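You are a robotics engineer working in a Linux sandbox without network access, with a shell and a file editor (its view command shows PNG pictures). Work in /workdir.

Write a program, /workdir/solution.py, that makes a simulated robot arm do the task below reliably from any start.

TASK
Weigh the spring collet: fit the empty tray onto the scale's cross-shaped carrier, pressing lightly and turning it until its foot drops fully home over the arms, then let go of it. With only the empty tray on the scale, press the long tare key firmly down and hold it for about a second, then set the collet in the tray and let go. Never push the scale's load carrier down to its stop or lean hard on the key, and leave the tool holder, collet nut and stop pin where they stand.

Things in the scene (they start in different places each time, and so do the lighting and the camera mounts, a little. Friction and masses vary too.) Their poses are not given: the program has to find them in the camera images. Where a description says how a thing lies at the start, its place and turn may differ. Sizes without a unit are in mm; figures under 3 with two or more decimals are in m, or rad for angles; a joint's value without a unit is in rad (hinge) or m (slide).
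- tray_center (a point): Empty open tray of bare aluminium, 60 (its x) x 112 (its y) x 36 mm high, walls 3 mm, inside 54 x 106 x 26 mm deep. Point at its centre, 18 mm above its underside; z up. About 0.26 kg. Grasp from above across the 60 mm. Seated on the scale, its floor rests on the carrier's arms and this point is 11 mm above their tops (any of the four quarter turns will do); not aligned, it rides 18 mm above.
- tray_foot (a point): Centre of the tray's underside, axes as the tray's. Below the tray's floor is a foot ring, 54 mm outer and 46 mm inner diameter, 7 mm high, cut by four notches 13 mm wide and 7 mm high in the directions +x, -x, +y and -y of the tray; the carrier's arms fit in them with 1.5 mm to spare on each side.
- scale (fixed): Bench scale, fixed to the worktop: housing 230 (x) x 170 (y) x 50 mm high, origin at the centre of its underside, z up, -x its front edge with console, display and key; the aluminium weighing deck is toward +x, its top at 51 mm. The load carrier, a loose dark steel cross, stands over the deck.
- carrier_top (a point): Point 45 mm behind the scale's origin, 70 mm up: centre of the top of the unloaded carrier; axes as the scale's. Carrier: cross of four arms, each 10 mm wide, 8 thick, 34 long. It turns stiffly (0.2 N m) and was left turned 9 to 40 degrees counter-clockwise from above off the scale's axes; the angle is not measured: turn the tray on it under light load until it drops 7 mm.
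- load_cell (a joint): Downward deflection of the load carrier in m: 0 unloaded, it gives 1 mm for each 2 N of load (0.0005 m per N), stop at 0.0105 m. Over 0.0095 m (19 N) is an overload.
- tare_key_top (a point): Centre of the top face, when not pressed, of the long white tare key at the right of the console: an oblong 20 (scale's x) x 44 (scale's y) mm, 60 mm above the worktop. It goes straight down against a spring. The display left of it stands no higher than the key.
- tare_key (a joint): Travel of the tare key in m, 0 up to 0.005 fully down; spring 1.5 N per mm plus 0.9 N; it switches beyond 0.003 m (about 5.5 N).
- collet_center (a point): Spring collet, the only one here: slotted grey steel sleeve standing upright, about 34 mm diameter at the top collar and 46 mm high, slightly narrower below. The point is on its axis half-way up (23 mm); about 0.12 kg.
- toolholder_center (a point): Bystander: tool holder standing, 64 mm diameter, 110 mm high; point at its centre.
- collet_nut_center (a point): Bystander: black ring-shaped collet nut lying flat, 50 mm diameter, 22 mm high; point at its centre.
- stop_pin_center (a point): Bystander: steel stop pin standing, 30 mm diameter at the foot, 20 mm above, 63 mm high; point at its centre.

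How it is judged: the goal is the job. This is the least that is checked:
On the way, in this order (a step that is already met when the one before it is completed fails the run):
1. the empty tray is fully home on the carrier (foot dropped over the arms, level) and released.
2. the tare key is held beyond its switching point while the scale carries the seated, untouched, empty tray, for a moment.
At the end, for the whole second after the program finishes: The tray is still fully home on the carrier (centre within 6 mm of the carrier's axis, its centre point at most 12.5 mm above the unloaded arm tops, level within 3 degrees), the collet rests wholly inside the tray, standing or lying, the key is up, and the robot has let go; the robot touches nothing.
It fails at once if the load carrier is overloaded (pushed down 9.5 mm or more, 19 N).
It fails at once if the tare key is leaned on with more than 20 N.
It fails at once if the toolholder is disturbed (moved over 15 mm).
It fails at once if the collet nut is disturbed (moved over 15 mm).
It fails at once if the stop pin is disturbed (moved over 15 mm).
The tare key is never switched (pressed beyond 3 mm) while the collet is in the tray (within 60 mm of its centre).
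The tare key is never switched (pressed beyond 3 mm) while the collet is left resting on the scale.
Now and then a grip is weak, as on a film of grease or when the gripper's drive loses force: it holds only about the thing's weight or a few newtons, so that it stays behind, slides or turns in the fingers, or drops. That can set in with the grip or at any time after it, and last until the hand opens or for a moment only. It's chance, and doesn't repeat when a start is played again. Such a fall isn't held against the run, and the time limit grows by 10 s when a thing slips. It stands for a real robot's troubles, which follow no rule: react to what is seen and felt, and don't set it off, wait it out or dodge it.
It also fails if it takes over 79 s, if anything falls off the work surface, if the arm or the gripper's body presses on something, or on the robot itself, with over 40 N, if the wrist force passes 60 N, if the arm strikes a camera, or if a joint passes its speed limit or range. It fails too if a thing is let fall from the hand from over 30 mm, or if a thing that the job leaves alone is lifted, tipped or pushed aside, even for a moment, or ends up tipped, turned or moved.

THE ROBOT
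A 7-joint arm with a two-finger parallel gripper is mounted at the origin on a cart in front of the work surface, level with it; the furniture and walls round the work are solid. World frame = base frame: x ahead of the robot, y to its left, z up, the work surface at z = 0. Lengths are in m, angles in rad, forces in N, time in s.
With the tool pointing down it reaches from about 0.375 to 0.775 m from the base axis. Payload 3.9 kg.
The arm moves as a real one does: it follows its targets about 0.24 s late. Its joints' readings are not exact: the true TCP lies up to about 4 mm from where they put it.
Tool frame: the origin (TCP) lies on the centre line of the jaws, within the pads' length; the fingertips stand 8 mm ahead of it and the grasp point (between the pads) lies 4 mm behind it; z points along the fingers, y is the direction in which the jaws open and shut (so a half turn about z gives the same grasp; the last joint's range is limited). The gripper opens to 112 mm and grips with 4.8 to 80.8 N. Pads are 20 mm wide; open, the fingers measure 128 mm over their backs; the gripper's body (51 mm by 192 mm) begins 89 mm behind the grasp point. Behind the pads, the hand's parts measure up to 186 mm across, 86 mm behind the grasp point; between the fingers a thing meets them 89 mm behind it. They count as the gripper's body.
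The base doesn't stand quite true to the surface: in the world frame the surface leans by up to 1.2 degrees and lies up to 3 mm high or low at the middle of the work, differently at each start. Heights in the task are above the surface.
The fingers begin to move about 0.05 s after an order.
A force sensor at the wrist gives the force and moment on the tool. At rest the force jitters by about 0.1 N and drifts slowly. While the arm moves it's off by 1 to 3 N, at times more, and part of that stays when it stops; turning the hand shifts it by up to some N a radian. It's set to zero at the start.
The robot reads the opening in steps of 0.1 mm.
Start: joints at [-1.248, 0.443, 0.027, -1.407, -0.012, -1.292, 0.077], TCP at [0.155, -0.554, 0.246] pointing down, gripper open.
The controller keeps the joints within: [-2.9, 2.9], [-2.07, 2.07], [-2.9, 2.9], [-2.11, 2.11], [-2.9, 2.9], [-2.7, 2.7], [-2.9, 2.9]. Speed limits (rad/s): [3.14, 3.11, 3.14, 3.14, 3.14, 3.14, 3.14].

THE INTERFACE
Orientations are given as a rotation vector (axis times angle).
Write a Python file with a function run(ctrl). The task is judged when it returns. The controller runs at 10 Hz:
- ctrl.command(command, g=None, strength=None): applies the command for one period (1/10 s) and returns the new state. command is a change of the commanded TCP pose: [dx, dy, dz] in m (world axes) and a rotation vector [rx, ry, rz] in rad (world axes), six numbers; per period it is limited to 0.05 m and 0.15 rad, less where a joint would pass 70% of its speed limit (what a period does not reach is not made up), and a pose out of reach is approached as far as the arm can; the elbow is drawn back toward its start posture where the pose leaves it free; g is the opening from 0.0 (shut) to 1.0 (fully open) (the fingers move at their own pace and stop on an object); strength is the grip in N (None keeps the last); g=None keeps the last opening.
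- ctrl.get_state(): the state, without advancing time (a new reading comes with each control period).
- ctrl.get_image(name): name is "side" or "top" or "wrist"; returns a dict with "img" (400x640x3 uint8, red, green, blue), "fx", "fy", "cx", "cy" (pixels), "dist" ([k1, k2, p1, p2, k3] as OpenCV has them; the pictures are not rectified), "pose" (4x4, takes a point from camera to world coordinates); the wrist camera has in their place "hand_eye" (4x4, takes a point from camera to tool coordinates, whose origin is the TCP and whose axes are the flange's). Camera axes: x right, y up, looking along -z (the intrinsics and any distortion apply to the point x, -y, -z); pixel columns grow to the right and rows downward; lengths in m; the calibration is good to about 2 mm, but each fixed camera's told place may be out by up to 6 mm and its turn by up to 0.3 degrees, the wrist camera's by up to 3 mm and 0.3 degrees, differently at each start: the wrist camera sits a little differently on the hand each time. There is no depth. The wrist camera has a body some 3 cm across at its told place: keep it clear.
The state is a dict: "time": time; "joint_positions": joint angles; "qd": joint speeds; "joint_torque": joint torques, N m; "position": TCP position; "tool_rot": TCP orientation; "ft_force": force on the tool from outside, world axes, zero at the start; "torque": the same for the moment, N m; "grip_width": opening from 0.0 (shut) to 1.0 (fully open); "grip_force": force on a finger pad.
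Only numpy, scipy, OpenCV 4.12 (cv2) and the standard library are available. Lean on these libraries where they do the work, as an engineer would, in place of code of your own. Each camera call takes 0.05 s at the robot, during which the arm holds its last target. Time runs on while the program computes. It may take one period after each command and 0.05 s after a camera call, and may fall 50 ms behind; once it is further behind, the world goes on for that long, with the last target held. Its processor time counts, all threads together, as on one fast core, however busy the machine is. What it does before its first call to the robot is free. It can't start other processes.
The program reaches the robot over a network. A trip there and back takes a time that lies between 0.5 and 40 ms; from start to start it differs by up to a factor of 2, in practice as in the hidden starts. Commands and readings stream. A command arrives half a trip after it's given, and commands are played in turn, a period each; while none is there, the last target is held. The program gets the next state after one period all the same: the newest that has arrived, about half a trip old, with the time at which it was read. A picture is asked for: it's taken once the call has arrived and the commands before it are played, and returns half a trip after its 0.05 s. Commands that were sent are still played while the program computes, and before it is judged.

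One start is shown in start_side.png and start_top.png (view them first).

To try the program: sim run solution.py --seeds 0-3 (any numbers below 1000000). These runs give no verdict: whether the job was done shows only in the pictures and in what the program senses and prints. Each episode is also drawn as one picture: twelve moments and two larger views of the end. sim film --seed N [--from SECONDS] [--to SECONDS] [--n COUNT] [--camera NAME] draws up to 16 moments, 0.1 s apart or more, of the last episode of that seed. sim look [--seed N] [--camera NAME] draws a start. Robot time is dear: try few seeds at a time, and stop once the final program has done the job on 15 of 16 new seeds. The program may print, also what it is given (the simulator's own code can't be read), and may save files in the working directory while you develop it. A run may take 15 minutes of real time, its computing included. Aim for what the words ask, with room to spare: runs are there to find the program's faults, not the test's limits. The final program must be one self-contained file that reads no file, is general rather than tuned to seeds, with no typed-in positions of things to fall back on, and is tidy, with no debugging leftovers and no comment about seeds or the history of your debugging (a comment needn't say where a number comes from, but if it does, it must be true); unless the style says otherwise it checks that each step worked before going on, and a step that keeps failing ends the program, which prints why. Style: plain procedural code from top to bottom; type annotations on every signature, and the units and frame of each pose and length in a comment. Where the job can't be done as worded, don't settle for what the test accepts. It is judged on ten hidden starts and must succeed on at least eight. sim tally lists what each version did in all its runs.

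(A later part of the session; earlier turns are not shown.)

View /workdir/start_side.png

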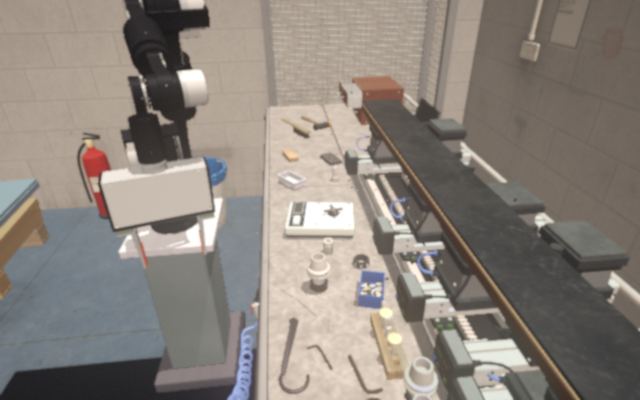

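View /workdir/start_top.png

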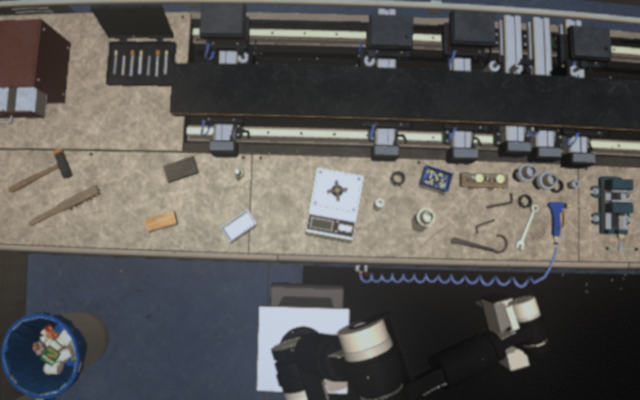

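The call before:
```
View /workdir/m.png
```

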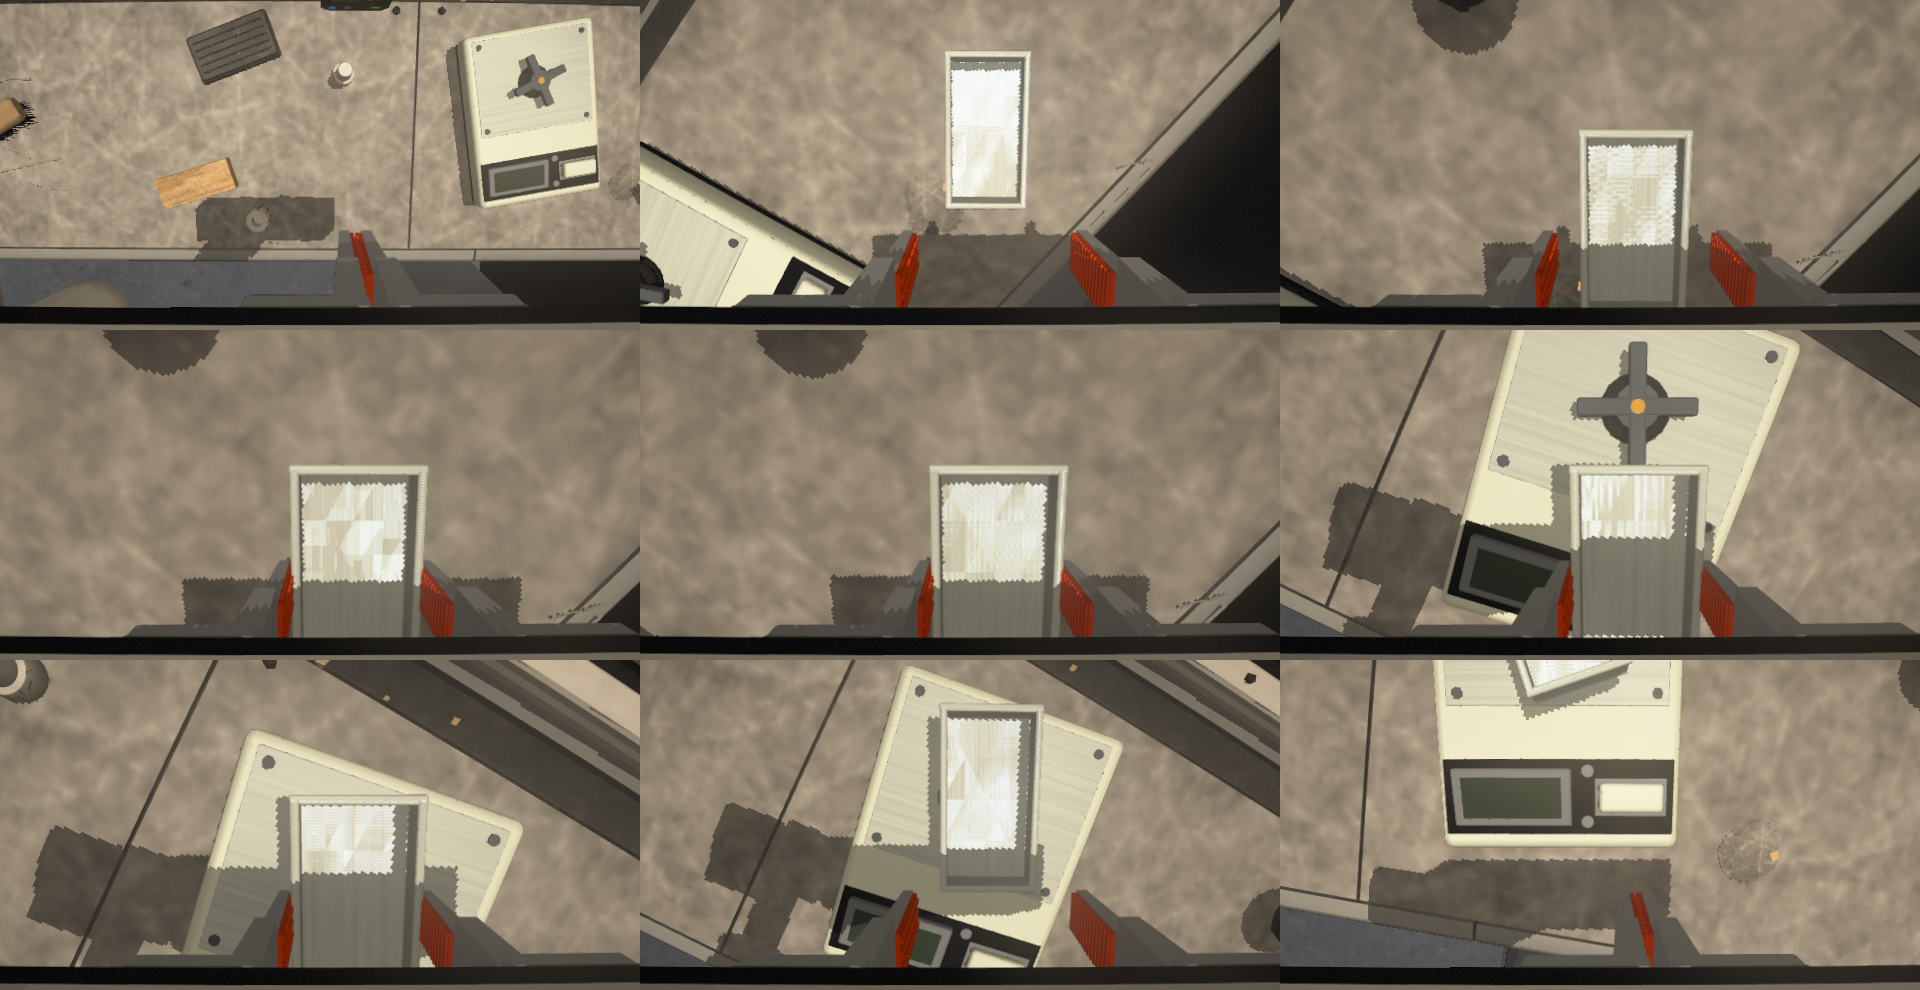

